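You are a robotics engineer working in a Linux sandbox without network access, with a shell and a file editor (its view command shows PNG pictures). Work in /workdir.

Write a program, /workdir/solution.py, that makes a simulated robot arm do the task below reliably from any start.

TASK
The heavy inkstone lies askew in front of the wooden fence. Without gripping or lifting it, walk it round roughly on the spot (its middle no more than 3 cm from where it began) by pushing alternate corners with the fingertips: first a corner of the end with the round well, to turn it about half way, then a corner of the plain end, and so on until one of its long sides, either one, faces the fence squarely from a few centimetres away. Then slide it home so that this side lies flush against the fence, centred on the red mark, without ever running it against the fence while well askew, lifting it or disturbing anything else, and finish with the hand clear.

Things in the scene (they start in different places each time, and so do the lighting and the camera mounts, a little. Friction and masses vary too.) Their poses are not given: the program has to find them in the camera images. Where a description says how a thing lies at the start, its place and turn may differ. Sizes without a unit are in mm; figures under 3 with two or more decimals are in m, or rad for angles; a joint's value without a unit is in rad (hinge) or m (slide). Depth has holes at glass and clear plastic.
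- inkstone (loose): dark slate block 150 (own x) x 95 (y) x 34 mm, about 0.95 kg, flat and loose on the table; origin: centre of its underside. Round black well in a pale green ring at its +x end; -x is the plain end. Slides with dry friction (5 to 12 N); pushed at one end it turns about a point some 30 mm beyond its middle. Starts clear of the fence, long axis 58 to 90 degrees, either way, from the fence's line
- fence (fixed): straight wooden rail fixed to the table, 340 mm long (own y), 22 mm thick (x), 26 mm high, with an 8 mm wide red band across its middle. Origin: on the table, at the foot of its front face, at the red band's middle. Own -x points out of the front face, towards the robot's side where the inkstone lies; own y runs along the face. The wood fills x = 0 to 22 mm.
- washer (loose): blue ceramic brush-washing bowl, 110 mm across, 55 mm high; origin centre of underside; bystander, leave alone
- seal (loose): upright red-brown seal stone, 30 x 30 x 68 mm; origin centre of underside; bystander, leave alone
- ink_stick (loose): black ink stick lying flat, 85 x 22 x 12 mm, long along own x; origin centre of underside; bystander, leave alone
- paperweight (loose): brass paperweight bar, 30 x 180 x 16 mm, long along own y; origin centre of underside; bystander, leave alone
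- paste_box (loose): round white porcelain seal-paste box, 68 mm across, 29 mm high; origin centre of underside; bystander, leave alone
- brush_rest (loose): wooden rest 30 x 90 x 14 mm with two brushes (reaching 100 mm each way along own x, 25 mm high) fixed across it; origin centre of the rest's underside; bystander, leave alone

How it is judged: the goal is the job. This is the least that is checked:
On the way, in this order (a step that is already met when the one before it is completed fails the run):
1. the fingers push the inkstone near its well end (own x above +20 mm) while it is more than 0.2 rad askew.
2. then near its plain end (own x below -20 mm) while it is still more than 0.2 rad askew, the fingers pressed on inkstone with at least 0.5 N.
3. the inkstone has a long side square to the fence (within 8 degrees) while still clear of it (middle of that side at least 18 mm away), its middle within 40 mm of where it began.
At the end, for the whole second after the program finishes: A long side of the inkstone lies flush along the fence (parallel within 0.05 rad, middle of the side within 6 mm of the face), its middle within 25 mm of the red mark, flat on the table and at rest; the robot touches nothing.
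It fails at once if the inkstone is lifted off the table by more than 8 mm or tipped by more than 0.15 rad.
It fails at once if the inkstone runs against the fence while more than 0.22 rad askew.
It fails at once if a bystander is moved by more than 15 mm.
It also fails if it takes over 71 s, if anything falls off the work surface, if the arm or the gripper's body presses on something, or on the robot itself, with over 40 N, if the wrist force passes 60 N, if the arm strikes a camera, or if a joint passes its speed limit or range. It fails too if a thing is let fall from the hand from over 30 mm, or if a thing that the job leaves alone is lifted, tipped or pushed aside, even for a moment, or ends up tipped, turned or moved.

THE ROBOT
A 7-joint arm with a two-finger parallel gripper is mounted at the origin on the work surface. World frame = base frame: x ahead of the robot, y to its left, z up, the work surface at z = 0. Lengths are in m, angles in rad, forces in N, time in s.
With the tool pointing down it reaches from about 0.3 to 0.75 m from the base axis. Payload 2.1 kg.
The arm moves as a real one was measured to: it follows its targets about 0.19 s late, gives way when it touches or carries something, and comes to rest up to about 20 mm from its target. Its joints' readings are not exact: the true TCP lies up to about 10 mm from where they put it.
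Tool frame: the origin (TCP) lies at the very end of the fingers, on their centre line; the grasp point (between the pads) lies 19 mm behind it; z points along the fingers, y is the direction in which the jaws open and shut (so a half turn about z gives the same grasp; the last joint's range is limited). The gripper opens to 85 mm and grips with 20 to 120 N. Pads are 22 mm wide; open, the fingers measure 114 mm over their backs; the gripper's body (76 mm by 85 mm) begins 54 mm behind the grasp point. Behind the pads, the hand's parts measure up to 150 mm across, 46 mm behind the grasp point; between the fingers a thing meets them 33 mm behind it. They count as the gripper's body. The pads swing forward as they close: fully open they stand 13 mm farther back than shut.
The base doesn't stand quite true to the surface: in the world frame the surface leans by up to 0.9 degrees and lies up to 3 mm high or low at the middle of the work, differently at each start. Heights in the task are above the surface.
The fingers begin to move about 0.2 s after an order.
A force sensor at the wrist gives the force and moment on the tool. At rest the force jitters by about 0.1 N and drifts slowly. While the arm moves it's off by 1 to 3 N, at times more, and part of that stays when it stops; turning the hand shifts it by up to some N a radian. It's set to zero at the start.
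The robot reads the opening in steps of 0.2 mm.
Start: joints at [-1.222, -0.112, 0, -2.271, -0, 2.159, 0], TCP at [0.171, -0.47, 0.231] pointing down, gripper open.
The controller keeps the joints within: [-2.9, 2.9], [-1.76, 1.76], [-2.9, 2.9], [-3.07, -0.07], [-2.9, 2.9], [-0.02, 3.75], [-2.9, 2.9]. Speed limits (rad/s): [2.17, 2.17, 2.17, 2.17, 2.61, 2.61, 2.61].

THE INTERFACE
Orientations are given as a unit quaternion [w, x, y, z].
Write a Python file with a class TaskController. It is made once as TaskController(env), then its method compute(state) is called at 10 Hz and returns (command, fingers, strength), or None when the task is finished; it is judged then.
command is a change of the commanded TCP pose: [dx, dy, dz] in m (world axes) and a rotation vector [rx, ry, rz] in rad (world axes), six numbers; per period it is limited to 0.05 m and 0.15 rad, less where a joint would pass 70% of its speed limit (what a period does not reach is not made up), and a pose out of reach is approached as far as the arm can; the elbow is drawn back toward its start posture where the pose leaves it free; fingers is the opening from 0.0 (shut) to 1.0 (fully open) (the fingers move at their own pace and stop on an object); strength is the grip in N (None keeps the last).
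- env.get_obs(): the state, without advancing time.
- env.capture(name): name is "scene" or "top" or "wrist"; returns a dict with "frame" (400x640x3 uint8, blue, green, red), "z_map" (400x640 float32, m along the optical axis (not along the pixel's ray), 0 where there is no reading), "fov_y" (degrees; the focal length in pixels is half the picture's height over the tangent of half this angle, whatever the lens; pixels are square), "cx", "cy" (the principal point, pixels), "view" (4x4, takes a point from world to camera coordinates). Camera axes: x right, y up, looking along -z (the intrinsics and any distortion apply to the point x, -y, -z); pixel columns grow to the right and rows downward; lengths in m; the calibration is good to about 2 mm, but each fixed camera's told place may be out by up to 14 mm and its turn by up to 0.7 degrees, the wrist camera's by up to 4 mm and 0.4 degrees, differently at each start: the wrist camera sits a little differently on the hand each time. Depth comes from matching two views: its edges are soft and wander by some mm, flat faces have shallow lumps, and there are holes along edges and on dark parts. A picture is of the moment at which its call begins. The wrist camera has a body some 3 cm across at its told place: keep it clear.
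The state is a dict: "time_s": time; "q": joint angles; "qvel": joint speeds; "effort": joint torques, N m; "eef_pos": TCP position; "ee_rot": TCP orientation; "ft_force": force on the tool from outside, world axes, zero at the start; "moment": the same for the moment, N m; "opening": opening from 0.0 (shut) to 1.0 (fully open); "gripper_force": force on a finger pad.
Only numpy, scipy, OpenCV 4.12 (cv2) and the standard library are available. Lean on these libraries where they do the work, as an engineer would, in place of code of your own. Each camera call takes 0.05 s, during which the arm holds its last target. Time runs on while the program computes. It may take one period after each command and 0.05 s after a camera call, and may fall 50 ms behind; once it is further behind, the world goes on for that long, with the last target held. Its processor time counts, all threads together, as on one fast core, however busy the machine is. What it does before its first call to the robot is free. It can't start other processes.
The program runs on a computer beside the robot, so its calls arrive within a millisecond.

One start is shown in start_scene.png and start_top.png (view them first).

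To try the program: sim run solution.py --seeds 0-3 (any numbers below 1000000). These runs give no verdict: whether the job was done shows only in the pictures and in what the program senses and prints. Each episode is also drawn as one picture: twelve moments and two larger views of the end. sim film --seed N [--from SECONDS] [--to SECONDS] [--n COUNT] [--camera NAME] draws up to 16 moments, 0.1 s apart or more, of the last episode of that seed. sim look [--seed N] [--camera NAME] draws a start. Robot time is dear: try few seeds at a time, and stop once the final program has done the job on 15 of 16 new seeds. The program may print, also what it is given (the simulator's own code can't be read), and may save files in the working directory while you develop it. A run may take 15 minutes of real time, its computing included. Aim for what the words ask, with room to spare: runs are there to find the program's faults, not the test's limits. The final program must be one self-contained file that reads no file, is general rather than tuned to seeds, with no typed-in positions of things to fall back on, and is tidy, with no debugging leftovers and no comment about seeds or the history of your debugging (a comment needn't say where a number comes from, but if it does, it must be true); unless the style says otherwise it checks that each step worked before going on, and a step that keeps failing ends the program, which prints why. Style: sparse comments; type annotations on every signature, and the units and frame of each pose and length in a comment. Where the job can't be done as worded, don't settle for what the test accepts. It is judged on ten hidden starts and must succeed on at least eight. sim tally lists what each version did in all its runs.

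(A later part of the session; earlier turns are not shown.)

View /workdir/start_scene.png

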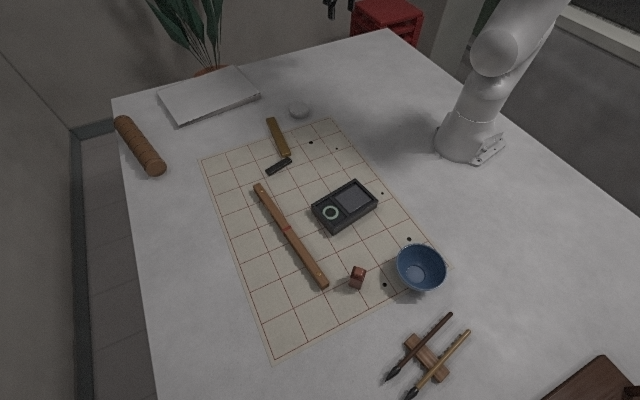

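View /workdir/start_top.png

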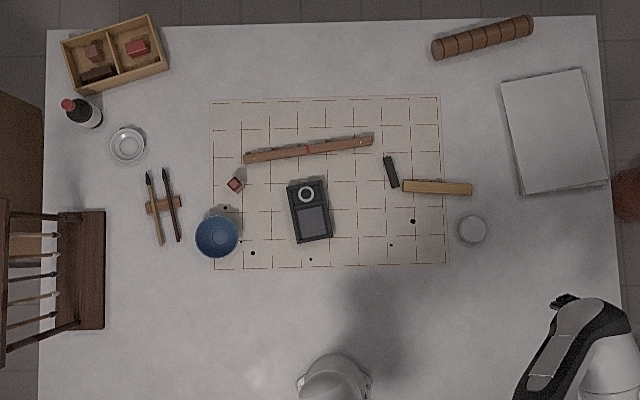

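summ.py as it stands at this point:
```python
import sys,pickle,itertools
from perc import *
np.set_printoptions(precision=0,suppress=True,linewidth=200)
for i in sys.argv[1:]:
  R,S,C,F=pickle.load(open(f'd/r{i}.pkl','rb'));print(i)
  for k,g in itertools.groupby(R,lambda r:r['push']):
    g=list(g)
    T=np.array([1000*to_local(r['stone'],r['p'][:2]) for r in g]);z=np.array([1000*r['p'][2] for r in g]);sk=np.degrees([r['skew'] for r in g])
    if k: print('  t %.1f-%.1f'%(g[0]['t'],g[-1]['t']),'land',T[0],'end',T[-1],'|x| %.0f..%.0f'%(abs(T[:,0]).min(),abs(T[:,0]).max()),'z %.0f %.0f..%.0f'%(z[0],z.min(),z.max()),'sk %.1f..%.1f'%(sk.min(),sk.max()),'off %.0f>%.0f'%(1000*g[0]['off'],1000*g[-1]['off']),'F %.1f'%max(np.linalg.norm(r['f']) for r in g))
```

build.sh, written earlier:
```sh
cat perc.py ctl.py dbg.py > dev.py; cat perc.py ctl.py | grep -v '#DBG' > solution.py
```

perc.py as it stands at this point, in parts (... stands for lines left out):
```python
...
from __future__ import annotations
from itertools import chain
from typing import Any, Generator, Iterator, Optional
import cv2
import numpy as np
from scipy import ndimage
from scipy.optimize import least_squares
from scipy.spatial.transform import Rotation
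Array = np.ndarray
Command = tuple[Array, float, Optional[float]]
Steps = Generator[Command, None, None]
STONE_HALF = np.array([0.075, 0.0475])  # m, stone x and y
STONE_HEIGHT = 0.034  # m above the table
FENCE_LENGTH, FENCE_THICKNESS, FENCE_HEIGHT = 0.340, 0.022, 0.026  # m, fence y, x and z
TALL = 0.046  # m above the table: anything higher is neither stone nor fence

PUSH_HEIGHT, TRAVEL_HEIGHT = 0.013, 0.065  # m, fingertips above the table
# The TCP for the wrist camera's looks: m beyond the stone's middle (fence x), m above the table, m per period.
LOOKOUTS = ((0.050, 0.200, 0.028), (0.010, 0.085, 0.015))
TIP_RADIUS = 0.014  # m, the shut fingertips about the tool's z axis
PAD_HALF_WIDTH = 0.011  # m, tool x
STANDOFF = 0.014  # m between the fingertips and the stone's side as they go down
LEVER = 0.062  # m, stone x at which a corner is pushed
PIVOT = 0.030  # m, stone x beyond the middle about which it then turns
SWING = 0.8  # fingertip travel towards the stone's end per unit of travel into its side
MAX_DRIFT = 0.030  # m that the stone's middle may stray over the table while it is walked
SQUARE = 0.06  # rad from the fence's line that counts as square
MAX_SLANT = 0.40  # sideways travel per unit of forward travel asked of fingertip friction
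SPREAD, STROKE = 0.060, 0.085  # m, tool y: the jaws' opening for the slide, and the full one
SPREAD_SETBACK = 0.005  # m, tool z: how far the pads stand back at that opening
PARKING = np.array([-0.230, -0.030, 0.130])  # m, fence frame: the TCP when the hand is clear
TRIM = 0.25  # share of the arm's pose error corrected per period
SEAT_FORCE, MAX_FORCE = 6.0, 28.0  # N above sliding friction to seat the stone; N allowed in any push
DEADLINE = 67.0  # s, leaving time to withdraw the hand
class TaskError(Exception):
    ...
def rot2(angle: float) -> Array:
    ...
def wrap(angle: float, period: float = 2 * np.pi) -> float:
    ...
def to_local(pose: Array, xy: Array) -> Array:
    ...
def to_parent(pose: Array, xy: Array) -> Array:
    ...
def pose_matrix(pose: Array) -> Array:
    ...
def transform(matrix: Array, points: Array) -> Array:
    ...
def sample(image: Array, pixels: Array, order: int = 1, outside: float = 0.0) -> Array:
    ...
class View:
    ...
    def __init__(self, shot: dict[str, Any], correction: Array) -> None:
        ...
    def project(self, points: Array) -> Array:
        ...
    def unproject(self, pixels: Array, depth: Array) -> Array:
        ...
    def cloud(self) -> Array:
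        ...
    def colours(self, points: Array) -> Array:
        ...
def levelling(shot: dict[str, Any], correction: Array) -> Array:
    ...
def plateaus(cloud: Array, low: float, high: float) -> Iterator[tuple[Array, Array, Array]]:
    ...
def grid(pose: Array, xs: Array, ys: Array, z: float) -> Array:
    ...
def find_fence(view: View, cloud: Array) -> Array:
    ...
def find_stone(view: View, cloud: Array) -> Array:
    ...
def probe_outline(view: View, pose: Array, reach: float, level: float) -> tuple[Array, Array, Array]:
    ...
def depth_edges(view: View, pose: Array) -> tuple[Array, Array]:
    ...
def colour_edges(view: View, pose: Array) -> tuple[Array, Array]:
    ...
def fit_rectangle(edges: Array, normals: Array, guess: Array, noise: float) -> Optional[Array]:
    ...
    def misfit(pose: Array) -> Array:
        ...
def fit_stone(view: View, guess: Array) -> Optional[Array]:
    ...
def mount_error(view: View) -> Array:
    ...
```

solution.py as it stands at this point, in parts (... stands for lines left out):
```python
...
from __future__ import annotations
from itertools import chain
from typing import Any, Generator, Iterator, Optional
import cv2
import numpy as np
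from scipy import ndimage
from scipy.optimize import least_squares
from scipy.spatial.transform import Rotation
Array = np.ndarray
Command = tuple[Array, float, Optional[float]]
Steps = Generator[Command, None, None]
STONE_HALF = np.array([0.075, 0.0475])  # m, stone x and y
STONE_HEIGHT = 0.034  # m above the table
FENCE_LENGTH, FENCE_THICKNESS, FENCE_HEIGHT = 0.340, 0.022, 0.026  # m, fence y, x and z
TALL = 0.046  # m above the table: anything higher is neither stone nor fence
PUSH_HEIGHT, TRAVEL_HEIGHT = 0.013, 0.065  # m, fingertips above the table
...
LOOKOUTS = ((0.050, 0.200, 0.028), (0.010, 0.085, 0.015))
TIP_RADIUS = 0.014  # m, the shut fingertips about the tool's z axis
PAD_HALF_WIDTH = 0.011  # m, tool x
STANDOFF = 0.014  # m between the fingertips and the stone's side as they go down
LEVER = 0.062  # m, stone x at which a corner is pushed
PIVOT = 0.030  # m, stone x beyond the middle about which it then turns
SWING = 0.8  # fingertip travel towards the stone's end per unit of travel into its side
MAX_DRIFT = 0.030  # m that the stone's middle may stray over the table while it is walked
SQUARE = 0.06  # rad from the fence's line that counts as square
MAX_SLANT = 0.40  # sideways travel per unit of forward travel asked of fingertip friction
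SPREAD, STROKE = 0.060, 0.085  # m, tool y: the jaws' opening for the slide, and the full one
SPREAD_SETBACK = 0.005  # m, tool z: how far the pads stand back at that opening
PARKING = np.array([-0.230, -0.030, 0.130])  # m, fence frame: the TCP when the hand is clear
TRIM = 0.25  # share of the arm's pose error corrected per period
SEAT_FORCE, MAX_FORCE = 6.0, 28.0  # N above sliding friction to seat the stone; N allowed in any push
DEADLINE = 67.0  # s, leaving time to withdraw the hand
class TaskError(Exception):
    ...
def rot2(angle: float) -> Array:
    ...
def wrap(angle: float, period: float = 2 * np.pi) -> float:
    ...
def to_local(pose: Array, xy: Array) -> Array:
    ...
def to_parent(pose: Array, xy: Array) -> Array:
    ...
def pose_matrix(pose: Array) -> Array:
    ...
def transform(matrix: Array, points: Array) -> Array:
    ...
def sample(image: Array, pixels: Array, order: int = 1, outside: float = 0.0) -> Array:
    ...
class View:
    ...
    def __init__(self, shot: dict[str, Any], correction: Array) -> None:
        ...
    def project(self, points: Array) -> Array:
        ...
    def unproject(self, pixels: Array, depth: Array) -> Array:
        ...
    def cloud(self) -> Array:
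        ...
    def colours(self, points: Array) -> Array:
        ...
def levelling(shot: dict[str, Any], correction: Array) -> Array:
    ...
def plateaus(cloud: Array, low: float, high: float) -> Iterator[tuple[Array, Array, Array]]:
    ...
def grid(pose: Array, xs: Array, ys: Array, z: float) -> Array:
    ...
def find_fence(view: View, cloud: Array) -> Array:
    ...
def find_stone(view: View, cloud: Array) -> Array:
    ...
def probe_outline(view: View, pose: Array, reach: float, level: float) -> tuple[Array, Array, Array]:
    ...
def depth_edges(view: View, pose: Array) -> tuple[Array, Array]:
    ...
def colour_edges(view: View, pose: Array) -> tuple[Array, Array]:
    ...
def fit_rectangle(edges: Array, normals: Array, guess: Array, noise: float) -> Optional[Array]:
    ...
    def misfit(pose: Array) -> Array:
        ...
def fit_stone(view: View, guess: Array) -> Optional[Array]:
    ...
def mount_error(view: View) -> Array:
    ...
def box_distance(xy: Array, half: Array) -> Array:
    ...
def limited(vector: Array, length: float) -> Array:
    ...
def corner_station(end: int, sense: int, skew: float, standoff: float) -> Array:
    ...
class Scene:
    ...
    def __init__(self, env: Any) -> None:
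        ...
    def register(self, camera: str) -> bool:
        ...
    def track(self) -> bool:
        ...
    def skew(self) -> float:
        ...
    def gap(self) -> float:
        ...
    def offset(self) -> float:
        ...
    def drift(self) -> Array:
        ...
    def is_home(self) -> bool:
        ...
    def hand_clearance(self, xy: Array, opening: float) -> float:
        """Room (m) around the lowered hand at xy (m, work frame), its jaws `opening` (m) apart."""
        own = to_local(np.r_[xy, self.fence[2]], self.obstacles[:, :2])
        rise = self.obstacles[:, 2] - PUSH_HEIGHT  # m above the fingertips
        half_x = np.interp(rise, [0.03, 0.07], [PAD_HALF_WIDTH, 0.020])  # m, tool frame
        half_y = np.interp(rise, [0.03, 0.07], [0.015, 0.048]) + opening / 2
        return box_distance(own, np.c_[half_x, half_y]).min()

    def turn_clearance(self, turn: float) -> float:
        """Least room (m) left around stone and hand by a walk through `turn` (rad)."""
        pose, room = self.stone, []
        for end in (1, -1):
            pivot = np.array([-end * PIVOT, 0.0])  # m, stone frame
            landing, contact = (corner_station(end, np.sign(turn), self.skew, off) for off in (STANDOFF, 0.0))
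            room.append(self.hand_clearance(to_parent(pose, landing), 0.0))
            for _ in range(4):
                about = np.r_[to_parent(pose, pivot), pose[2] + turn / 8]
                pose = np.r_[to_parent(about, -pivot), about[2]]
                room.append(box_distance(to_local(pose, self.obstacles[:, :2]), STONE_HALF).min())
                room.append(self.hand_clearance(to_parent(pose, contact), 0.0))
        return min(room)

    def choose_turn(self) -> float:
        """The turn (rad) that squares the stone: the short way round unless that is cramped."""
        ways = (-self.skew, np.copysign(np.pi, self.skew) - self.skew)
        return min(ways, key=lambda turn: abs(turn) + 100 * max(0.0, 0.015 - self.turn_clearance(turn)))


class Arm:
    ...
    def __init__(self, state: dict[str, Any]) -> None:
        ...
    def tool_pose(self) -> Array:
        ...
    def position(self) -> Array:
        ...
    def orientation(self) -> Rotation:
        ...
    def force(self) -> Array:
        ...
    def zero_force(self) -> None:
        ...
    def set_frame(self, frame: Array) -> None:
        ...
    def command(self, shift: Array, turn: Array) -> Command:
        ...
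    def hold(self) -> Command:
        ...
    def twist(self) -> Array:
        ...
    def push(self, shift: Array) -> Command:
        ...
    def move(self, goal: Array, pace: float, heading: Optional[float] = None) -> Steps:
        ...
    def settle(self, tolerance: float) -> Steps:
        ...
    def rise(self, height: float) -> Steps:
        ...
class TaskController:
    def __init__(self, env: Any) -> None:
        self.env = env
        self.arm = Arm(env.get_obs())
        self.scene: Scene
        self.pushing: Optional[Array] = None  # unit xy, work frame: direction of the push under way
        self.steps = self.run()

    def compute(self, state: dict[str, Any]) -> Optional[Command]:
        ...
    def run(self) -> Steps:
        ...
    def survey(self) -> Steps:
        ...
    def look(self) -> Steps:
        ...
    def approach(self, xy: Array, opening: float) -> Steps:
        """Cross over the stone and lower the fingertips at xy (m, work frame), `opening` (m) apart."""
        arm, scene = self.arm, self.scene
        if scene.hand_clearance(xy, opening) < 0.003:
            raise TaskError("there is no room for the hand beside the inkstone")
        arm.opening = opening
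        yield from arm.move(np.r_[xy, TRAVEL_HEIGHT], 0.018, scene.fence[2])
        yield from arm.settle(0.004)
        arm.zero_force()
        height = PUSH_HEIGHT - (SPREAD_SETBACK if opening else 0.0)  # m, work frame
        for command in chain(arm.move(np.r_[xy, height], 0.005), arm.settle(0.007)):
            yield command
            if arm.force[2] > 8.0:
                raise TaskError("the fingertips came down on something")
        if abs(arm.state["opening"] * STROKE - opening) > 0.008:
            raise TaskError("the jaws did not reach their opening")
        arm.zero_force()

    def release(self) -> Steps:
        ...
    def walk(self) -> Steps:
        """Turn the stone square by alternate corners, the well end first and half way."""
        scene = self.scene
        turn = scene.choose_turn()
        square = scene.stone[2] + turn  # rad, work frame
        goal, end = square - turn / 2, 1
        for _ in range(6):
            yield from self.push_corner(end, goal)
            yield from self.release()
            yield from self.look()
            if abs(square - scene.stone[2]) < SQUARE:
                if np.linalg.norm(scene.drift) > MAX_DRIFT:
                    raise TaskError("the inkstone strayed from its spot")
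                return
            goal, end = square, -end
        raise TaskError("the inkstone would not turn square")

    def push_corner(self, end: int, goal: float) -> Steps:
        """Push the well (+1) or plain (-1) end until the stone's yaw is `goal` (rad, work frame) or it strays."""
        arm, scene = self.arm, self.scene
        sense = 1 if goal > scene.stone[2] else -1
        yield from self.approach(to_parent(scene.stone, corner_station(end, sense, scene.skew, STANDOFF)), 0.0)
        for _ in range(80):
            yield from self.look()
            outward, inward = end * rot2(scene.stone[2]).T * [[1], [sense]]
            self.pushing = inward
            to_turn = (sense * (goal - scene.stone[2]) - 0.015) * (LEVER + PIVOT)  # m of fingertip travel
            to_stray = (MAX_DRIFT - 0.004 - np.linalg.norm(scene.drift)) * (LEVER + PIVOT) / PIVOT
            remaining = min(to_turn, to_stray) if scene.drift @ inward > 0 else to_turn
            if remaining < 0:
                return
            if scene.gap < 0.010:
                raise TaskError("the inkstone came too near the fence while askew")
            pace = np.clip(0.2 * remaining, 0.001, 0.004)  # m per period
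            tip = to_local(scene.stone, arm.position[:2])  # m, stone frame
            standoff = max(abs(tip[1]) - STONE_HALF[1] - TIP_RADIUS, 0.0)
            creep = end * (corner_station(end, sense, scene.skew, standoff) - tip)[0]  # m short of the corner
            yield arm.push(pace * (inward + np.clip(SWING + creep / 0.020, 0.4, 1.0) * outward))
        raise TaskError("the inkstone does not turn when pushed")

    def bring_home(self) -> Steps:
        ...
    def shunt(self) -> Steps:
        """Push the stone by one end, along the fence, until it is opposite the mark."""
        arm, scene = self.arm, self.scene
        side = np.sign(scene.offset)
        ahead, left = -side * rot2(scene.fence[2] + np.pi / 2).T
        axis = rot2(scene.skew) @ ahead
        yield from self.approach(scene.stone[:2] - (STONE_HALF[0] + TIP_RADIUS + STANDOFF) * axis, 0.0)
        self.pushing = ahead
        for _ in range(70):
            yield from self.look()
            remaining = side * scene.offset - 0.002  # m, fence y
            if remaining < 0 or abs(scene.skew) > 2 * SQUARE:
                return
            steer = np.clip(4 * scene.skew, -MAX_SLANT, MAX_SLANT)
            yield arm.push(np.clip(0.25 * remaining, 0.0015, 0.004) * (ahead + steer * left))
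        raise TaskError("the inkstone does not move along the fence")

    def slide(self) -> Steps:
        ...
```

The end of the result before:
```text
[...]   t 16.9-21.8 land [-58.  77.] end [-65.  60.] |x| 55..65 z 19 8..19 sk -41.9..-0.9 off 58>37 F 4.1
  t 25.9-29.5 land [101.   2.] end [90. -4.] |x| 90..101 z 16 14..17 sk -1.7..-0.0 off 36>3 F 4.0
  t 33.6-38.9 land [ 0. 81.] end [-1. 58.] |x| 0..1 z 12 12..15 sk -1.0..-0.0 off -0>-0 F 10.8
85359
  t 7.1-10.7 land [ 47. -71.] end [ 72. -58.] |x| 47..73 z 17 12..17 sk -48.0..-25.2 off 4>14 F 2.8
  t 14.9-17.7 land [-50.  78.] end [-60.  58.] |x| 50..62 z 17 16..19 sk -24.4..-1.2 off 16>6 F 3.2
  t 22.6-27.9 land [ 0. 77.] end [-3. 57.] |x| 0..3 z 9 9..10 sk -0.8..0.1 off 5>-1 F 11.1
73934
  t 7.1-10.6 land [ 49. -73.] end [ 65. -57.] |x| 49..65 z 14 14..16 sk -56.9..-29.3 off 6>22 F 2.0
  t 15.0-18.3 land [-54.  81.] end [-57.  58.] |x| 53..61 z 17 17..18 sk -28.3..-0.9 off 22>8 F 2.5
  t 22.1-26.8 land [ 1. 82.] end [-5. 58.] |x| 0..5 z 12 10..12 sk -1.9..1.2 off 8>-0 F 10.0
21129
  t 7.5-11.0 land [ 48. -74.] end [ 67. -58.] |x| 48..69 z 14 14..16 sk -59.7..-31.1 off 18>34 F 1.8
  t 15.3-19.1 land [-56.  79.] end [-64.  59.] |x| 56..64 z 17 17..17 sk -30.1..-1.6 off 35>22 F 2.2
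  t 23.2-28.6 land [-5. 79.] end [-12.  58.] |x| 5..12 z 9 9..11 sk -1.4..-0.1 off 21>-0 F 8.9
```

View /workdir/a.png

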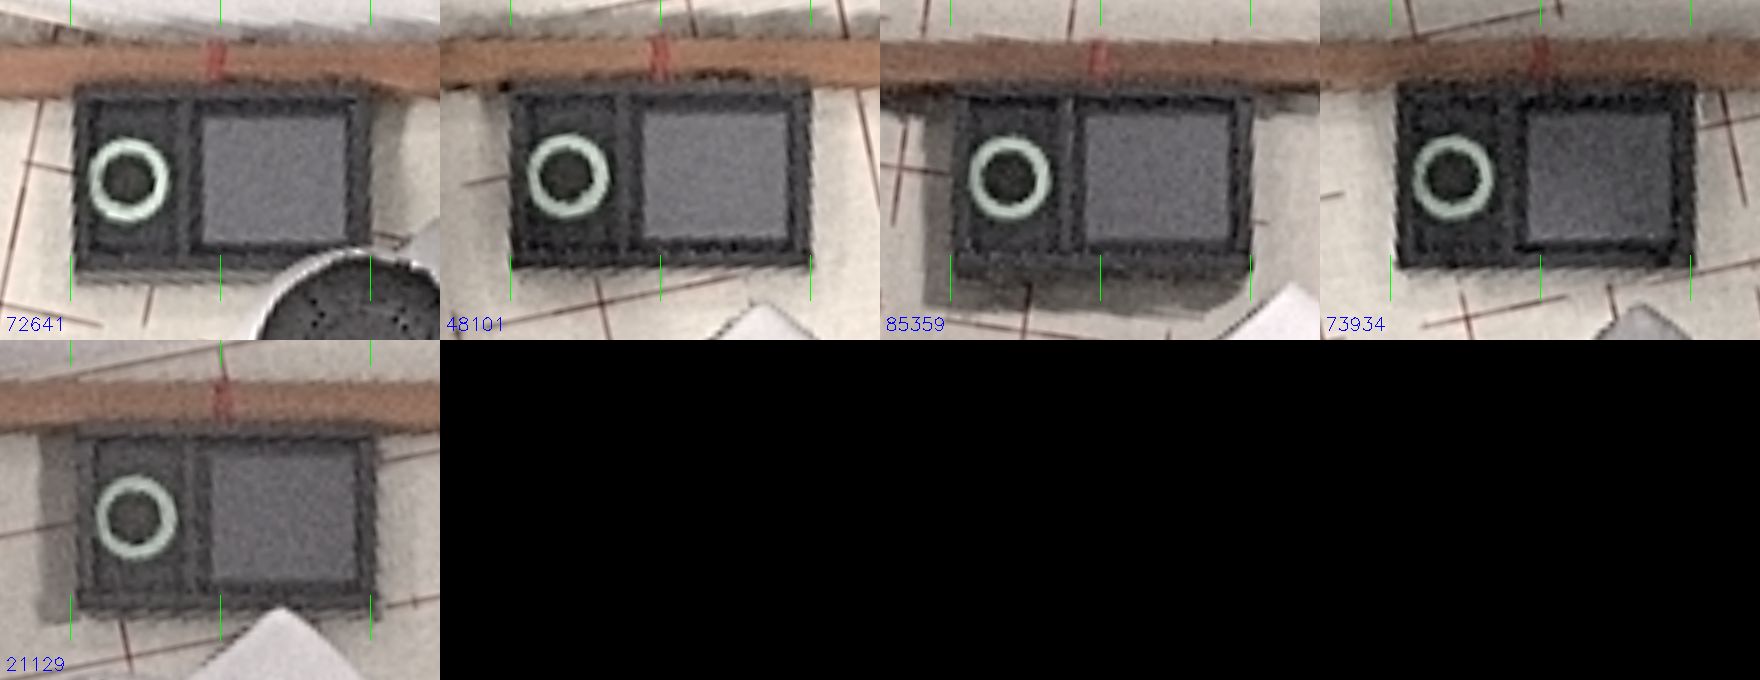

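```bash
cd /workdir; python3 - <<'E'
s=open('ctl.py').read()
s=s.replace('''            yield arm.push(pace * (inward + np.clip(SWING + creep / 0.020, 0.4, 1.0) * outward))
''','''            # A slip towards the corner is answered once; a sustained pull would drag the stone off its spot.
            slip = max(-creep - slipped, 0.0)  # m, stone x
            slipped += slip
            yield arm.push(pace * inward + (pace * np.clip(SWING + creep / 0.020, 0.5, 1.0) - 1.5 * slip) * outward)
''').replace('''        for _ in range(80):
''','''        slipped = 0.002  # m, stone x: slip past the station already allowed for
        for _ in range(80):
''')
open('ctl.py','w').write(s)
s=open('perc.py').read()
s=s.replace("SWING = 0.8 ","SWING = 0.75 ").replace("LEVER = 0.062","LEVER = 0.061")
open('perc.py','w').write(s)
E
sh build.sh
sed 's/return min(ways, key/return max(ways, key/' dev.py > dev_rev.py
sed 's/MAX_DRIFT - 0.004 -/MAX_DRIFT - 0.015 -/' dev.py > dev_many.py
for a in "dev.py --seeds 1,14" "dev_rev.py --seeds 2,3" "dev_many.py --seeds 11"; do sim run $a | grep -v drawn | tee log; python3 summ.py $(awk '/ID/{print $2}' log); done
```

```text
seed 1: ran (33.5 s)
  peaks (forces smoothed over 0.04 s; joint_speed as a share of its limit): {'wrist_N': 11.24, 'joint_speed': 0.46}
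  printed:
    room 1.17 0.05
    room -1.97 0.05
    approach 4.5 room 0.056
    walked -34.0 [-0.0046  0.0172] 0.0702 0.0129
    approach 12.6 room 0.207
    walked 0.4 [0.0115 0.0036] 0.0904 -0.0036
    approach 20.1 room 0.165
    seated felt 0.8 drag 3.4
    Home: gap -0.3 mm, -0.8 mm off the mark, skew -0.002 rad
    ID 72641 skew0 -67 maxdrift 18.7 mingap 59 zmin 3.0 {'scene': 82}
seed 14: ran (31.85 s)
  peaks (forces smoothed over 0.04 s; joint_speed as a share of its limit): {'wrist_N': 11.68, 'joint_speed': 0.4}
  printed:
    room 0.83 0.036
    room -2.31 0.038
    approach 4.3 room 0.036
    walked -24.0 [-0.0101  0.0089] 0.0765 0.0144
    approach 11.7 room 0.216
    walked -0.1 [0.0012 0.0009] 0.0929 0.0046
    approach 18.6 room 0.176
    seated felt 1.4 drag 3.9
    Home: gap 0.6 mm, -1.0 mm off the mark, skew -0.003 rad
    ID 85359 skew0 -48 maxdrift 14.6 mingap 54 zmin 4.3 {'scene': 75}
2 run
72641
  t 7.3-11.4 land [ 50. -71.] end [ 69. -58.] |x| 50..70 z 16 13..17 sk -67.4..-35.1 off -5>12 F 3.0
  t 15.6-19.0 land [-49.  79.] end [-57.  59.] |x| 49..59 z 17 15..19 sk -34.7..-1.2 off 13>-3 F 3.0
  t 24.1-29.4 land [ 1. 77.] end [-0. 58.] |x| 0..1 z 8 7..9 sk -1.4..0.4 off -4>-1 F 9.9
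85359
  t 7.0-10.5 land [ 47. -70.] end [ 66. -59.] |x| 47..69 z 17 13..17 sk -48.0..-25.3 off 4>14 F 3.4
  t 14.7-17.5 land [-49.  78.] end [-58.  58.] |x| 49..59 z 17 16..19 sk -24.3..-1.3 off 15>5 F 2.9
  t 22.4-27.8 land [ 0. 77.] end [-2. 58.] |x| 0..2 z 9 9..10 sk -0.5..0.4 off 4>-1 F 10.4
seed 2: ran (41.75 s)
  peaks (forces smoothed over 0.04 s; joint_speed as a share of its limit): {'wrist_N': 10.87, 'joint_speed': 0.49}
  printed:
    room 1.56 0.047
    room -1.58 0.047
    approach 4.6 room 0.059
    walked 49.8 [ 0.0072 -0.024 ] 0.0416 -0.0032
    approach 14.5 room 0.18
    walked 0.0 [0.0251 0.0008] 0.0689 0.0244
    approach 22.9 room 0.046
    shunted -2.4 0.067 -0.0021
    approach 29.6 room 0.163
    seated felt 0.4 drag 3.2
    Home: gap -1.4 mm, 0.4 mm off the mark, skew 0.006 rad
    ID 47551 skew0 -89 maxdrift 26.9 mingap 39 zmin 4.1 {'wrist': 24, 'scene': 87}
seed 3: ran (41.25 s)
  peaks (forces smoothed over 0.04 s; joint_speed as a share of its limit): {'wrist_N': 12.08, 'joint_speed': 0.42}
  printed:
    room 1.45 0.06
    room -1.69 0.06
    approach 4.1 room 0.069
    walked 54.6 [ 0.0147 -0.0223] 0.0549 -0.0268
    approach 12.0 room 0.169
    walked 11.5 [0.0269 0.001 ] 0.0688 -0.004
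    approach 21.9 room 0.033
    walked 0.1 [ 0.0213 -0.0024] 0.0884 -0.0071
    approach 28.7 room 0.174
    seated felt 0.6 drag 4.0
    Home: gap -0.3 mm, 0.8 mm off the mark, skew -0.002 rad
    ID 5272 skew0 -83 maxdrift 27.0 mingap 55 zmin 5.9 {'scene': 107}
2 run
47551
  t 7.2-13.3 land [55. 68.] end [68. 63.] |x| 55..69 z 15 14..16 sk -89.6..87.6 off 20>-3 F 2.7
  t 17.4-21.8 land [-52. -81.] end [-58. -60.] |x| 52..63 z 16 15..18 sk 1.6..50.3 off -3>24 F 2.8
  t 25.4-28.2 land [-101.   -4.] end [-90.   4.] |x| 90..101 z 15 13..16 sk -2.6..0.1 off 24>2 F 4.5
  t 33.0-37.6 land [  5. -83.] end [  3. -58.] |x| 1..5 z 12 8..12 sk -2.1..-0.2 off -2>1 F 9.1
5272
  t 7.0-10.8 land [55. 74.] end [60. 64.] |x| 54..64 z 13 12..15 sk -88.1..88.9 off -5>-26 F 1.9
  t 16.4-20.6 land [-55. -76.] end [-64. -58.] |x| 54..65 z 16 13..16 sk 13.1..55.2 off -26>-4 F 3.9
  t 24.8-27.5 land [46. 72.] end [60. 57.] |x| 46..62 z 13 6..14 sk 1.0..11.4 off -4>-7 F 2.3
  t 31.8-37.2 land [ -2. -81.] end [ -5. -58.] |x| 2..7 z 13 12..15 sk -0.7..0.4 off -7>1 F 11.2
seed 11: ran (47.7 s)
  peaks (forces smoothed over 0.04 s; joint_speed as a share of its limit): {'wrist_N': 11.16, 'joint_speed': 0.39}
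  printed:
    room 1.47 0.041
    room -1.67 0.039
    approach 4.5 room 0.083
    walked -59.3 [0.0093 0.0129] 0.0606 0.049
    approach 11.4 room 0.025
    walked -20.2 [ 0.0089 -0.0126] 0.0741 0.0239
    approach 20.1 room 0.045
    walked -0.7 [ 0.0044 -0.0021] 0.1028 0.0334
    approach 27.8 room 0.059
    shunted -1.2 0.1043 0.0
    approach 34.7 room 0.081
    seated felt 1.9 drag 3.1
    Home: gap -0.9 mm, -0.3 mm off the mark, skew 0.008 rad
    ID 48101 skew0 -84 maxdrift 16.5 mingap 60 zmin 6.1 {'scene': 112, 'wrist': 11}
1 run
48101
  t 7.3-10.2 land [ 52. -74.] end [ 65. -62.] |x| 52..68 z 13 13..16 sk -84.7..-59.9 off 34>48 F 2.1
  t 15.4-19.1 land [-60.  73.] end [-58.  63.] |x| 53..60 z 19 9..19 sk -59.3..-21.5 off 49>25 F 3.8
  t 23.1-26.6 land [ 44. -72.] end [ 65. -55.] |x| 44..65 z 16 15..17 sk -20.4..-1.6 off 24>33 F 2.3
  t 30.7-33.5 land [96.  1.] end [91. -0.] |x| 90..96 z 18 16..18 sk -1.9..-0.5 off 34>2 F 3.7
  t 37.6-43.6 land [-9. 82.] end [-7. 58.] |x| 5..9 z 15 10..15 sk -1.5..0.2 off 0>-0 F 10.0
```

```bash
cd /workdir; python3 - <<'E'
s=open('ctl.py').read()
s=s.replace('''    def turn_clearance(''','''    def stone_clearance(self, pose: Array) -> float:
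        """Room (m) around the stone at a planar pose (m, rad, work frame)."""
        low = self.obstacles[self.obstacles[:, 2] < TALL, :2]
        return box_distance(to_local(pose, low), STONE_HALF).min()

    def turn_clearance(''').replace("room.append(box_distance(to_local(pose, self.obstacles[:, :2]), STONE_HALF).min())","room.append(self.stone_clearance(pose))")
s=s.replace('''            if scene.gap < 0.010:
                raise TaskError("the inkstone came too near the fence while askew")''','''            if scene.gap < 0.010 or scene.stone_clearance(scene.stone) < 0.0:
                raise TaskError("the inkstone came too near the fence or a bystander while turning")''')
s=s.replace("scene.hand_clearance(xy, opening) < 0.003","scene.hand_clearance(xy, opening) < HAND_ROOM")
s=s.replace('''        yield from self.approach(scene.stone[:2] - (STONE_HALF[0] + TIP_RADIUS + STANDOFF) * axis, 0.0)
''','''        landing = scene.stone[:2] - (STONE_HALF[0] + TIP_RADIUS + STANDOFF) * axis  # m, work frame
        if scene.hand_clearance(landing, 0.0) < HAND_ROOM:
            return
        yield from self.approach(landing, 0.0)
''').replace('until it is opposite the mark."""','until it is opposite the mark; put off if there is no room."""')
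a=s.index("            print('walked'");b=s.index("            if abs(square - scene")
s=s[:a]+'''            print(f"Pushed the {'well' if end > 0 else 'plain'} end: {np.degrees(abs(square - scene.stone[2])):.0f} of "
                  f"{np.degrees(abs(turn)):.0f} degrees left, {1000 * np.linalg.norm(scene.drift):.0f} mm off the spot")
'''+s[b:]
s=s.replace("self.pushing: Optional","self.pushing: Optional")
open('ctl.py','w').write(s)
s=open('perc.py').read()
s=s.replace("6.0, 28.0","6.0, 32.0").replace("LEVER =","HAND_ROOM = 0.003  # m, the least gap to other things with which the hand goes down\nLEVER =",1)
open('perc.py','w').write(s)
E
sh build.sh; sed -i 's/[ ]*$//' solution.py; awk 'length>120{print FILENAME": "FNR}' solution.py; sed -n '1,55p;/^def box_distance/,$p' solution.py
```

```text
solution.py: 478
"""Walk the inkstone round by alternate corners, then slide it home against the fence.

Units are m, rad, N and s. Frames:
  base   the robot's world frame, as its joint readings give it;
  work   the scene camera's world frame, levelled so that the table is z = 0;
  stone, fence   the things' own frames.
A planar pose is [x, y, yaw].
"""
from __future__ import annotations

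from itertools import chain
from typing import Any, Generator, Iterator, Optional

import cv2
import numpy as np
from scipy import ndimage
from scipy.optimize import least_squares
from scipy.spatial.transform import Rotation

Array = np.ndarray
Command = tuple[Array, float, Optional[float]]
Steps = Generator[Command, None, None]

STONE_HALF = np.array([0.075, 0.0475])  # m, stone x and y
STONE_HEIGHT = 0.034  # m above the table
FENCE_LENGTH, FENCE_THICKNESS, FENCE_HEIGHT = 0.340, 0.022, 0.026  # m, fence y, x and z
TALL = 0.046  # m above the table: anything higher is neither stone nor fence

PUSH_HEIGHT, TRAVEL_HEIGHT = 0.013, 0.065  # m, fingertips above the table
# The TCP for the wrist camera's looks: m beyond the stone's middle (fence x), m above the table, m per period.
LOOKOUTS = ((0.050, 0.200, 0.028), (0.010, 0.085, 0.015))
TIP_RADIUS = 0.014  # m, the shut fingertips about the tool's z axis
PAD_HALF_WIDTH = 0.011  # m, tool x
STANDOFF = 0.014  # m between the fingertips and the stone's side as they go down
HAND_ROOM = 0.003  # m, the least gap to other things with which the hand goes down
LEVER = 0.061  # m, stone x at which a corner is pushed
PIVOT = 0.030  # m, stone x beyond the middle about which it then turns
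SWING = 0.75  # fingertip travel towards the stone's end per unit of travel into its side
MAX_DRIFT = 0.030  # m that the stone's middle may stray over the table while it is walked
SQUARE = 0.06  # rad from the fence's line that counts as square
MAX_SLANT = 0.40  # sideways travel per unit of forward travel asked of fingertip friction
SPREAD, STROKE = 0.060, 0.085  # m, tool y: the jaws' opening for the slide, and the full one
SPREAD_SETBACK = 0.005  # m, tool z: how far the pads stand back at that opening
PARKING = np.array([-0.230, -0.030, 0.130])  # m, fence frame: the TCP when the hand is clear
TRIM = 0.25  # share of the arm's pose error corrected per period
SEAT_FORCE, MAX_FORCE = 6.0, 32.0  # N above sliding friction to seat the stone; N allowed in any push
DEADLINE = 67.0  # s, leaving time to withdraw the hand


class TaskError(Exception):
    """A step failed and the job cannot go on."""


def rot2(angle: float) -> Array:
    c, s = np.cos(angle), np.sin(angle)
def box_distance(xy: Array, half: Array) -> Array:
    """Signed distances (m) of points from a centred rectangle with half sizes `half` (m), in its own frame."""
    excess = np.abs(xy) - half
    return np.linalg.norm(np.maximum(excess, 0), axis=-1) + np.minimum(excess.max(axis=-1), 0)


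def limited(vector: Array, length: float) -> Array:
    return vector * min(1.0, length / max(np.linalg.norm(vector), 1e-9))


def corner_station(end: int, sense: int, skew: float, standoff: float) -> Array:
    """Fingertip xy (m, stone frame), `standoff` (m) off the side, to turn the well (+1) or plain (-1) end in `sense`.

    The hand stays square to the fence, so as `skew` (rad) falls the contact moves to its outer edge.
    """
    lever = np.interp(abs(skew), [0.3, 1.2], [LEVER - 0.003, LEVER + 0.004])
    return end * np.array([lever - SWING * standoff, -sense * (STONE_HALF[1] + TIP_RADIUS + standoff)])


class Scene:
    """What the cameras know of the stone, the fence and the bystanders."""

    def __init__(self, env: Any) -> None:
        self.env = env
        shot = env.capture("scene")
        self.corrections = {"scene": levelling(shot, np.eye(4))}  # 4x4, m, each camera's told world to work
        view = View(shot, self.corrections["scene"])
        cloud = view.cloud()
        self.fence = find_fence(view, cloud)  # planar pose, m and rad, work frame
        self.stone = find_stone(view, cloud)  # planar pose, m and rad, work frame
        self.origin = self.stone[:2].copy()  # m, work frame
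        self.misses = 0
        raised = ndimage.binary_opening((cloud[..., 2] > 0.007) & (cloud[..., 2] < 0.10))
        blobs = ndimage.label(raised)[0]
        distance = box_distance(to_local(self.stone, cloud[..., :2]), STONE_HALF)  # m from the stone
        stone_and_smear = np.isin(blobs, np.unique(blobs[distance < 0.005])) & (distance < 0.028)
        self.obstacles = cloud[raised & ~stone_and_smear & (distance < 0.18)]  # m, work frame; the fence too

    def register(self, camera: str) -> bool:
        """Tie another camera to the work frame, or renew the tie, by the table and the resting stone."""
        shot = self.env.capture(camera)
        try:
            level = levelling(shot, self.corrections.get(camera, np.eye(4)))
            view = View(shot, level)
            if camera in self.corrections:
                seen = fit_stone(view, self.stone)
            else:
                cloud = view.cloud()
                cloud[np.linalg.norm(cloud[..., :2] - self.stone[:2], axis=-1) > 0.16] = np.nan
                seen = find_stone(view, cloud)
        except TaskError:
            return False
        if seen is None or abs(wrap(seen[2] - self.stone[2])) > 0.08:
            return False
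        self.corrections[camera] = pose_matrix(self.stone) @ np.linalg.inv(pose_matrix(seen)) @ level
        return True

    def track(self) -> bool:
        """Update the stone's pose from the first camera that sees enough of it."""
        for camera in (name for name in ("scene", "wrist", "top") if name in self.corrections):
            pose = fit_stone(View(self.env.capture(camera), self.corrections[camera]), self.stone)
            if pose is not None:
                self.stone, self.misses = pose, 0
                return True
        self.misses += 1
        if self.misses > 6:
            raise TaskError("lost sight of the inkstone")
        return False

    @property
    def skew(self) -> float:
        """Angle (rad) from the fence's line to the stone's long axis."""
        return wrap(self.stone[2] - self.fence[2] - np.pi / 2, np.pi)

    @property
    def gap(self) -> float:
        """Distance (m, fence x) from the stone's nearest corner to the fence's face."""
        extent = STONE_HALF @ np.abs([np.sin(self.skew), np.cos(self.skew)])
        return -to_local(self.fence, self.stone[:2])[0] - extent

    @property
    def offset(self) -> float:
        """Position (m, fence y) of the stone's middle."""
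        return to_local(self.fence, self.stone[:2])[1]

    @property
    def drift(self) -> Array:
        """Displacement (m, work frame) of the stone's middle since the start."""
        return self.stone[:2] - self.origin

    def is_home(self) -> bool:
        return self.gap < 0.004 and abs(self.skew) < 0.03 and abs(self.offset) < 0.010

    def hand_clearance(self, xy: Array, opening: float) -> float:
        """Room (m) around the lowered hand at xy (m, work frame), its jaws `opening` (m) apart."""
        own = to_local(np.r_[xy, self.fence[2]], self.obstacles[:, :2])
        rise = self.obstacles[:, 2] - PUSH_HEIGHT  # m above the fingertips
        half_x = np.interp(rise, [0.03, 0.07], [PAD_HALF_WIDTH, 0.020])  # m, tool frame
        half_y = np.interp(rise, [0.03, 0.07], [0.015, 0.048]) + opening / 2
        return box_distance(own, np.c_[half_x, half_y]).min()

    def stone_clearance(self, pose: Array) -> float:
        """Room (m) around the stone at a planar pose (m, rad, work frame)."""
        low = self.obstacles[self.obstacles[:, 2] < TALL, :2]
        return box_distance(to_local(pose, low), STONE_HALF).min()

    def turn_clearance(self, turn: float) -> float:
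        """Least room (m) left around stone and hand by a walk through `turn` (rad)."""
        pose, room = self.stone, []
        for end in (1, -1):
            pivot = np.array([-end * PIVOT, 0.0])  # m, stone frame
            landing, contact = (corner_station(end, np.sign(turn), self.skew, off) for off in (STANDOFF, 0.0))
            room.append(self.hand_clearance(to_parent(pose, landing), 0.0))
            for _ in range(4):
                about = np.r_[to_parent(pose, pivot), pose[2] + turn / 8]
                pose = np.r_[to_parent(about, -pivot), about[2]]
                room.append(self.stone_clearance(pose))
                room.append(self.hand_clearance(to_parent(pose, contact), 0.0))
        return min(room)

    def choose_turn(self) -> float:
        """The turn (rad) that squares the stone: the short way round unless that is cramped."""
        ways = (-self.skew, np.copysign(np.pi, self.skew) - self.skew)
        return min(ways, key=lambda turn: abs(turn) + 100 * max(0.0, 0.015 - self.turn_clearance(turn)))


class Arm:
    """Leads the downward-pointing TCP along a reference, trimming out the arm's sag."""

    def __init__(self, state: dict[str, Any]) -> None:
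        self.state = state
        self.frame = np.eye(4)  # m, base to work
        self.reference = self.position  # m, work frame
        self.heading = self.orientation.as_euler("xyz")[2]  # rad, tool x in the work frame
        self.opening = 0.0  # m between the jaws
        self.tare = np.zeros(3)  # N, base frame

    @property
    def tool_pose(self) -> Array:
        """4x4 transform (m), tool to base frame."""
        matrix = np.eye(4)
        matrix[:3, :3] = Rotation.from_quat(np.roll(self.state["ee_rot"], -1)).as_matrix()
        matrix[:3, 3] = self.state["eef_pos"]
        return matrix

    @property
    def position(self) -> Array:
        """The TCP (m, work frame)."""
        return (self.frame @ self.tool_pose)[:3, 3]

    @property
    def orientation(self) -> Rotation:
        """Tool to work frame."""
        return Rotation.from_matrix((self.frame @ self.tool_pose)[:3, :3])

    @property
    def force(self) -> Array:
        """Force (N, work frame) on the tool since it was last zeroed."""
        return self.frame[:3, :3] @ (self.state["ft_force"] - self.tare)

    def zero_force(self) -> None:
        self.tare = np.array(self.state["ft_force"])

    def set_frame(self, frame: Array) -> None:
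        """Adopt a new base-to-work transform (4x4, m) while at rest."""
        change = frame @ np.linalg.inv(self.frame)
        self.frame, self.reference = frame, transform(change, self.reference)
        self.heading += np.arctan2(change[1, 0], change[0, 0])

    def command(self, shift: Array, turn: Array) -> Command:
        """The order for a shift (m) and a rotation vector (rad), both in the work frame."""
        to_base = self.frame[:3, :3].T
        return np.r_[to_base @ shift, to_base @ turn], self.opening / STROKE, 80.0

    def hold(self) -> Command:
        return self.command(np.zeros(3), np.zeros(3))

    def twist(self) -> Array:
        """Rotation vector (rad, work frame) that would point the tool straight down at its heading."""
        return (Rotation.from_euler("xyz", [np.pi, 0, self.heading]) * self.orientation.inv()).as_rotvec()

    def push(self, shift: Array) -> Command:
        """One level step (xy, m, work frame) against the stone."""
        if np.linalg.norm(self.force) > MAX_FORCE:
            raise TaskError("the push met too much resistance")
        self.reference = self.reference + np.r_[shift, 0.0]
        sag = self.reference[2] - self.position[2]
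        # Friction pins the fingertips to the stone; trimming small height errors would only wind the arm up.
        return self.command(np.r_[shift, TRIM * (sag - np.clip(sag, -0.005, 0.003))], TRIM / 2 * self.twist())

    def move(self, goal: Array, pace: float, heading: Optional[float] = None) -> Steps:
        """Ease to `goal` (m, work frame) and `heading` (rad) at a mean `pace` (m per period)."""
        shift = goal - self.reference
        turn = 0.0 if heading is None else wrap(heading - self.heading)
        count = int(np.ceil(max(np.linalg.norm(shift) / pace, abs(turn) / 0.08, 1)))
        for share in np.diff(1 - np.cos(np.linspace(0, np.pi, count + 1))) / 2:
            self.reference, self.heading = self.reference + share * shift, self.heading + share * turn
            yield self.command(share * shift, np.array([0.0, 0.0, share * turn]))

    def settle(self, tolerance: float) -> Steps:
        """Let the arm catch up, then trim until the TCP rests within `tolerance` (m, each work axis) of its reference."""
        for count in range(20):
            before = self.position
            error = self.reference - before
            if count >= 3 and np.abs(error).max() > tolerance:
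                yield self.command(TRIM * limited(error, 0.012), TRIM * limited(self.twist(), 0.06))
            else:
                yield self.hold()
            miss = np.abs(self.reference - self.position).max()
            if count >= 2 and miss < tolerance and np.linalg.norm(self.position - before) < 0.0012:
                return
        if miss > 0.010:
            raise TaskError(f"the arm stays {1000 * miss:.0f} mm from its target")

    def rise(self, height: float) -> Steps:
        """Go straight up to at least `height` (m, work frame)."""
        if self.reference[2] < height:
            yield from self.move(np.r_[self.reference[:2], height], 0.015)
        for _ in range(6):
            if self.position[2] > height - 0.02:
                return
            yield self.hold()


class TaskController:
    def __init__(self, env: Any) -> None:
        self.env = env
        self.arm = Arm(env.get_obs())
        self.scene: Scene
        self.pushing: Optional[Array] = None  # unit xy, work frame: direction of the push under way
        self.steps = self.run()

    def compute(self, state: dict[str, Any]) -> Optional[Command]:
        self.arm.state = state
        return next(self.steps, None)

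    def run(self) -> Steps:
        try:
            for stage in (self.survey, self.walk, self.bring_home):
                for command in stage():
                    yield command
                    if self.arm.state["time_s"] > DEADLINE:
                        raise TaskError("out of time")
            scene = self.scene
            print(f"Home: gap {1000 * scene.gap:.1f} mm, {1000 * scene.offset:.1f} mm off the mark, "
                  f"skew {scene.skew:.3f} rad")
        except TaskError as error:
            print(f"Stopped: {error}")
            yield from self.release()

    def survey(self) -> Steps:
        """Find the things, then tie the robot's frame to theirs through the wrist camera."""
        arm = self.arm
        for tries_left in reversed(range(4)):
            try:
                scene = self.scene = Scene(self.env)
                break
            except TaskError:
                if not tries_left:
                    raise
                yield arm.hold()
        yield arm.hold()
        scene.register("top")
        facing_fence = np.r_[scene.origin, scene.fence[2]]  # planar pose, m and rad, work frame
        for beyond, height, pace in LOOKOUTS:
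            yield from arm.move(np.r_[to_parent(facing_fence, np.array([beyond, 0.0])), height], pace, scene.fence[2])
            for _ in range(4):
                yield from arm.settle(0.008)
                if scene.register("wrist"):
                    break
                yield from arm.rise(arm.reference[2] + 0.02)
            else:
                raise TaskError("the wrist camera did not find the inkstone")
            arm.set_frame(scene.corrections["wrist"])
        yield arm.hold()
        tool = arm.tool_pose
        frame = scene.corrections["wrist"].copy()
        frame[:3, 3] += (frame @ tool)[:3, :3] @ mount_error(View(self.env.capture("wrist"), np.linalg.inv(tool)))
        arm.set_frame(frame)

    def look(self) -> Steps:
        while not self.scene.track():
            yield self.arm.hold()

    def approach(self, xy: Array, opening: float) -> Steps:
        """Cross over the stone and lower the fingertips at xy (m, work frame), `opening` (m) apart."""
        arm, scene = self.arm, self.scene
        if scene.hand_clearance(xy, opening) < HAND_ROOM:
            raise TaskError("there is no room for the hand beside the inkstone")
        arm.opening = opening
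        yield from arm.move(np.r_[xy, TRAVEL_HEIGHT], 0.018, scene.fence[2])
        yield from arm.settle(0.004)
        arm.zero_force()
        height = PUSH_HEIGHT - (SPREAD_SETBACK if opening else 0.0)  # m, work frame
        for command in chain(arm.move(np.r_[xy, height], 0.005), arm.settle(0.007)):
            yield command
            if arm.force[2] > 8.0:
                raise TaskError("the fingertips came down on something")
        if abs(arm.state["opening"] * STROKE - opening) > 0.008:
            raise TaskError("the jaws did not reach their opening")
        arm.zero_force()

    def release(self) -> Steps:
        """Back off the stone before rising, so that the fingers don't drag it up."""
        arm = self.arm
        if self.pushing is not None:
            clear = arm.position[:2] - 0.014 * self.pushing  # m, work frame
            self.pushing = None
            yield from arm.move(np.r_[clear, arm.reference[2] + 0.004], 0.008)
            yield arm.hold()
        yield from arm.rise(TRAVEL_HEIGHT)

    def walk(self) -> Steps:
        """Turn the stone square by alternate corners, the well end first and half way."""
        scene = self.scene
        turn = scene.choose_turn()
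        square = scene.stone[2] + turn  # rad, work frame
        goal, end = square - turn / 2, 1
        for _ in range(6):
            yield from self.push_corner(end, goal)
            yield from self.release()
            yield from self.look()
            print(f"Pushed the {'well' if end > 0 else 'plain'} end: {np.degrees(abs(square - scene.stone[2])):.0f} of "
                  f"{np.degrees(abs(turn)):.0f} degrees left, {1000 * np.linalg.norm(scene.drift):.0f} mm off the spot")
            if abs(square - scene.stone[2]) < SQUARE:
                if np.linalg.norm(scene.drift) > MAX_DRIFT:
                    raise TaskError("the inkstone strayed from its spot")
                return
            goal, end = square, -end
        raise TaskError("the inkstone would not turn square")

    def push_corner(self, end: int, goal: float) -> Steps:
        """Push the well (+1) or plain (-1) end until the stone's yaw is `goal` (rad, work frame) or it strays."""
        arm, scene = self.arm, self.scene
        sense = 1 if goal > scene.stone[2] else -1
        yield from self.approach(to_parent(scene.stone, corner_station(end, sense, scene.skew, STANDOFF)), 0.0)
        slipped = 0.002  # m, stone x: slip past the station already allowed for
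        for _ in range(80):
            yield from self.look()
            outward, inward = end * rot2(scene.stone[2]).T * [[1], [sense]]
            self.pushing = inward
            to_turn = (sense * (goal - scene.stone[2]) - 0.015) * (LEVER + PIVOT)  # m of fingertip travel
            to_stray = (MAX_DRIFT - 0.004 - np.linalg.norm(scene.drift)) * (LEVER + PIVOT) / PIVOT
            remaining = min(to_turn, to_stray) if scene.drift @ inward > 0 else to_turn
            if remaining < 0:
                return
            if scene.gap < 0.010 or scene.stone_clearance(scene.stone) < 0.0:
                raise TaskError("the inkstone came too near the fence or a bystander while turning")
            pace = np.clip(0.2 * remaining, 0.001, 0.004)  # m per period
            tip = to_local(scene.stone, arm.position[:2])  # m, stone frame
            standoff = max(abs(tip[1]) - STONE_HALF[1] - TIP_RADIUS, 0.0)
            creep = end * (corner_station(end, sense, scene.skew, standoff) - tip)[0]  # m short of the corner
            # A slip towards the corner is answered once; a sustained pull would drag the stone off its spot.
            slip = max(-creep - slipped, 0.0)  # m, stone x
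            slipped += slip
            yield arm.push(pace * inward + (pace * np.clip(SWING + creep / 0.020, 0.5, 1.0) - 1.5 * slip) * outward)
        raise TaskError("the inkstone does not turn when pushed")

    def bring_home(self) -> Steps:
        scene = self.scene
        for _ in range(3):
            if abs(scene.offset) > 0.004 + MAX_SLANT * max(scene.gap - 0.030, 0.0):
                yield from self.shunt()
                yield from self.release()
                yield from self.look()
            yield from self.slide()
            yield from self.release()
            yield from self.arm.move(np.r_[to_parent(scene.fence, PARKING[:2]), PARKING[2]], 0.015)
            yield from self.arm.settle(0.020)
            yield from self.look()
            if scene.is_home():
                return
        raise TaskError("the inkstone would not lie flush at the mark")

    def shunt(self) -> Steps:
        """Push the stone by one end, along the fence, until it is opposite the mark; put off if there is no room."""
        arm, scene = self.arm, self.scene
        side = np.sign(scene.offset)
        ahead, left = -side * rot2(scene.fence[2] + np.pi / 2).T
        axis = rot2(scene.skew) @ ahead
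        landing = scene.stone[:2] - (STONE_HALF[0] + TIP_RADIUS + STANDOFF) * axis  # m, work frame
        if scene.hand_clearance(landing, 0.0) < HAND_ROOM:
            return
        yield from self.approach(landing, 0.0)
        self.pushing = ahead
        for _ in range(70):
            yield from self.look()
            remaining = side * scene.offset - 0.002  # m, fence y
            if remaining < 0 or abs(scene.skew) > 2 * SQUARE:
                return
            steer = np.clip(4 * scene.skew, -MAX_SLANT, MAX_SLANT)
            yield arm.push(np.clip(0.25 * remaining, 0.0015, 0.004) * (ahead + steer * left))
        raise TaskError("the inkstone does not move along the fence")

    def slide(self) -> Steps:
        """Push the long side with both fingertips, spread, towards the mark until the fence stops the stone."""
        arm, scene = self.arm, self.scene
        ahead, left = rot2(scene.fence[2]).T
        behind = STONE_HALF[1] + TIP_RADIUS + STANDOFF  # m, fence x
        yield from self.approach(scene.stone[:2] - behind * ahead, SPREAD)
        self.pushing = ahead
        start, drags = scene.gap, []
        for _ in range(120):
            # The fence hides the stone's edge for the last stretch, so the fingertips measure that gap.
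            felt = -to_local(scene.fence, arm.position[:2])[0] - PAD_HALF_WIDTH - 2 * STONE_HALF[1]  # m, fence x
            blind = felt < 0.018 and scene.gap < 0.030
            if blind:
                scene.stone = scene.stone + np.r_[max(scene.gap - felt, 0.0) * ahead, 0.0]
            elif not scene.track():
                yield arm.hold()
                continue
            resistance = -arm.force[:2] @ ahead  # N
            if 0.006 < scene.gap < start - 0.005:
                drags.append(resistance)
            if felt < 0.006 and resistance > (np.median(drags[-8:]) if drags else 12.0) + SEAT_FORCE:
                return
            if scene.gap < 0.030 and abs(scene.skew) > 0.16:
                raise TaskError("the inkstone slewed on its way to the fence")
            slant = 0.0 if blind else np.clip(-scene.offset / max(scene.gap - 0.030, 0.020), -MAX_SLANT, MAX_SLANT)
            yield arm.push((0.0015 if blind else 0.004) * (ahead + slant * left))
        raise TaskError("the inkstone does not reach the fence")
```

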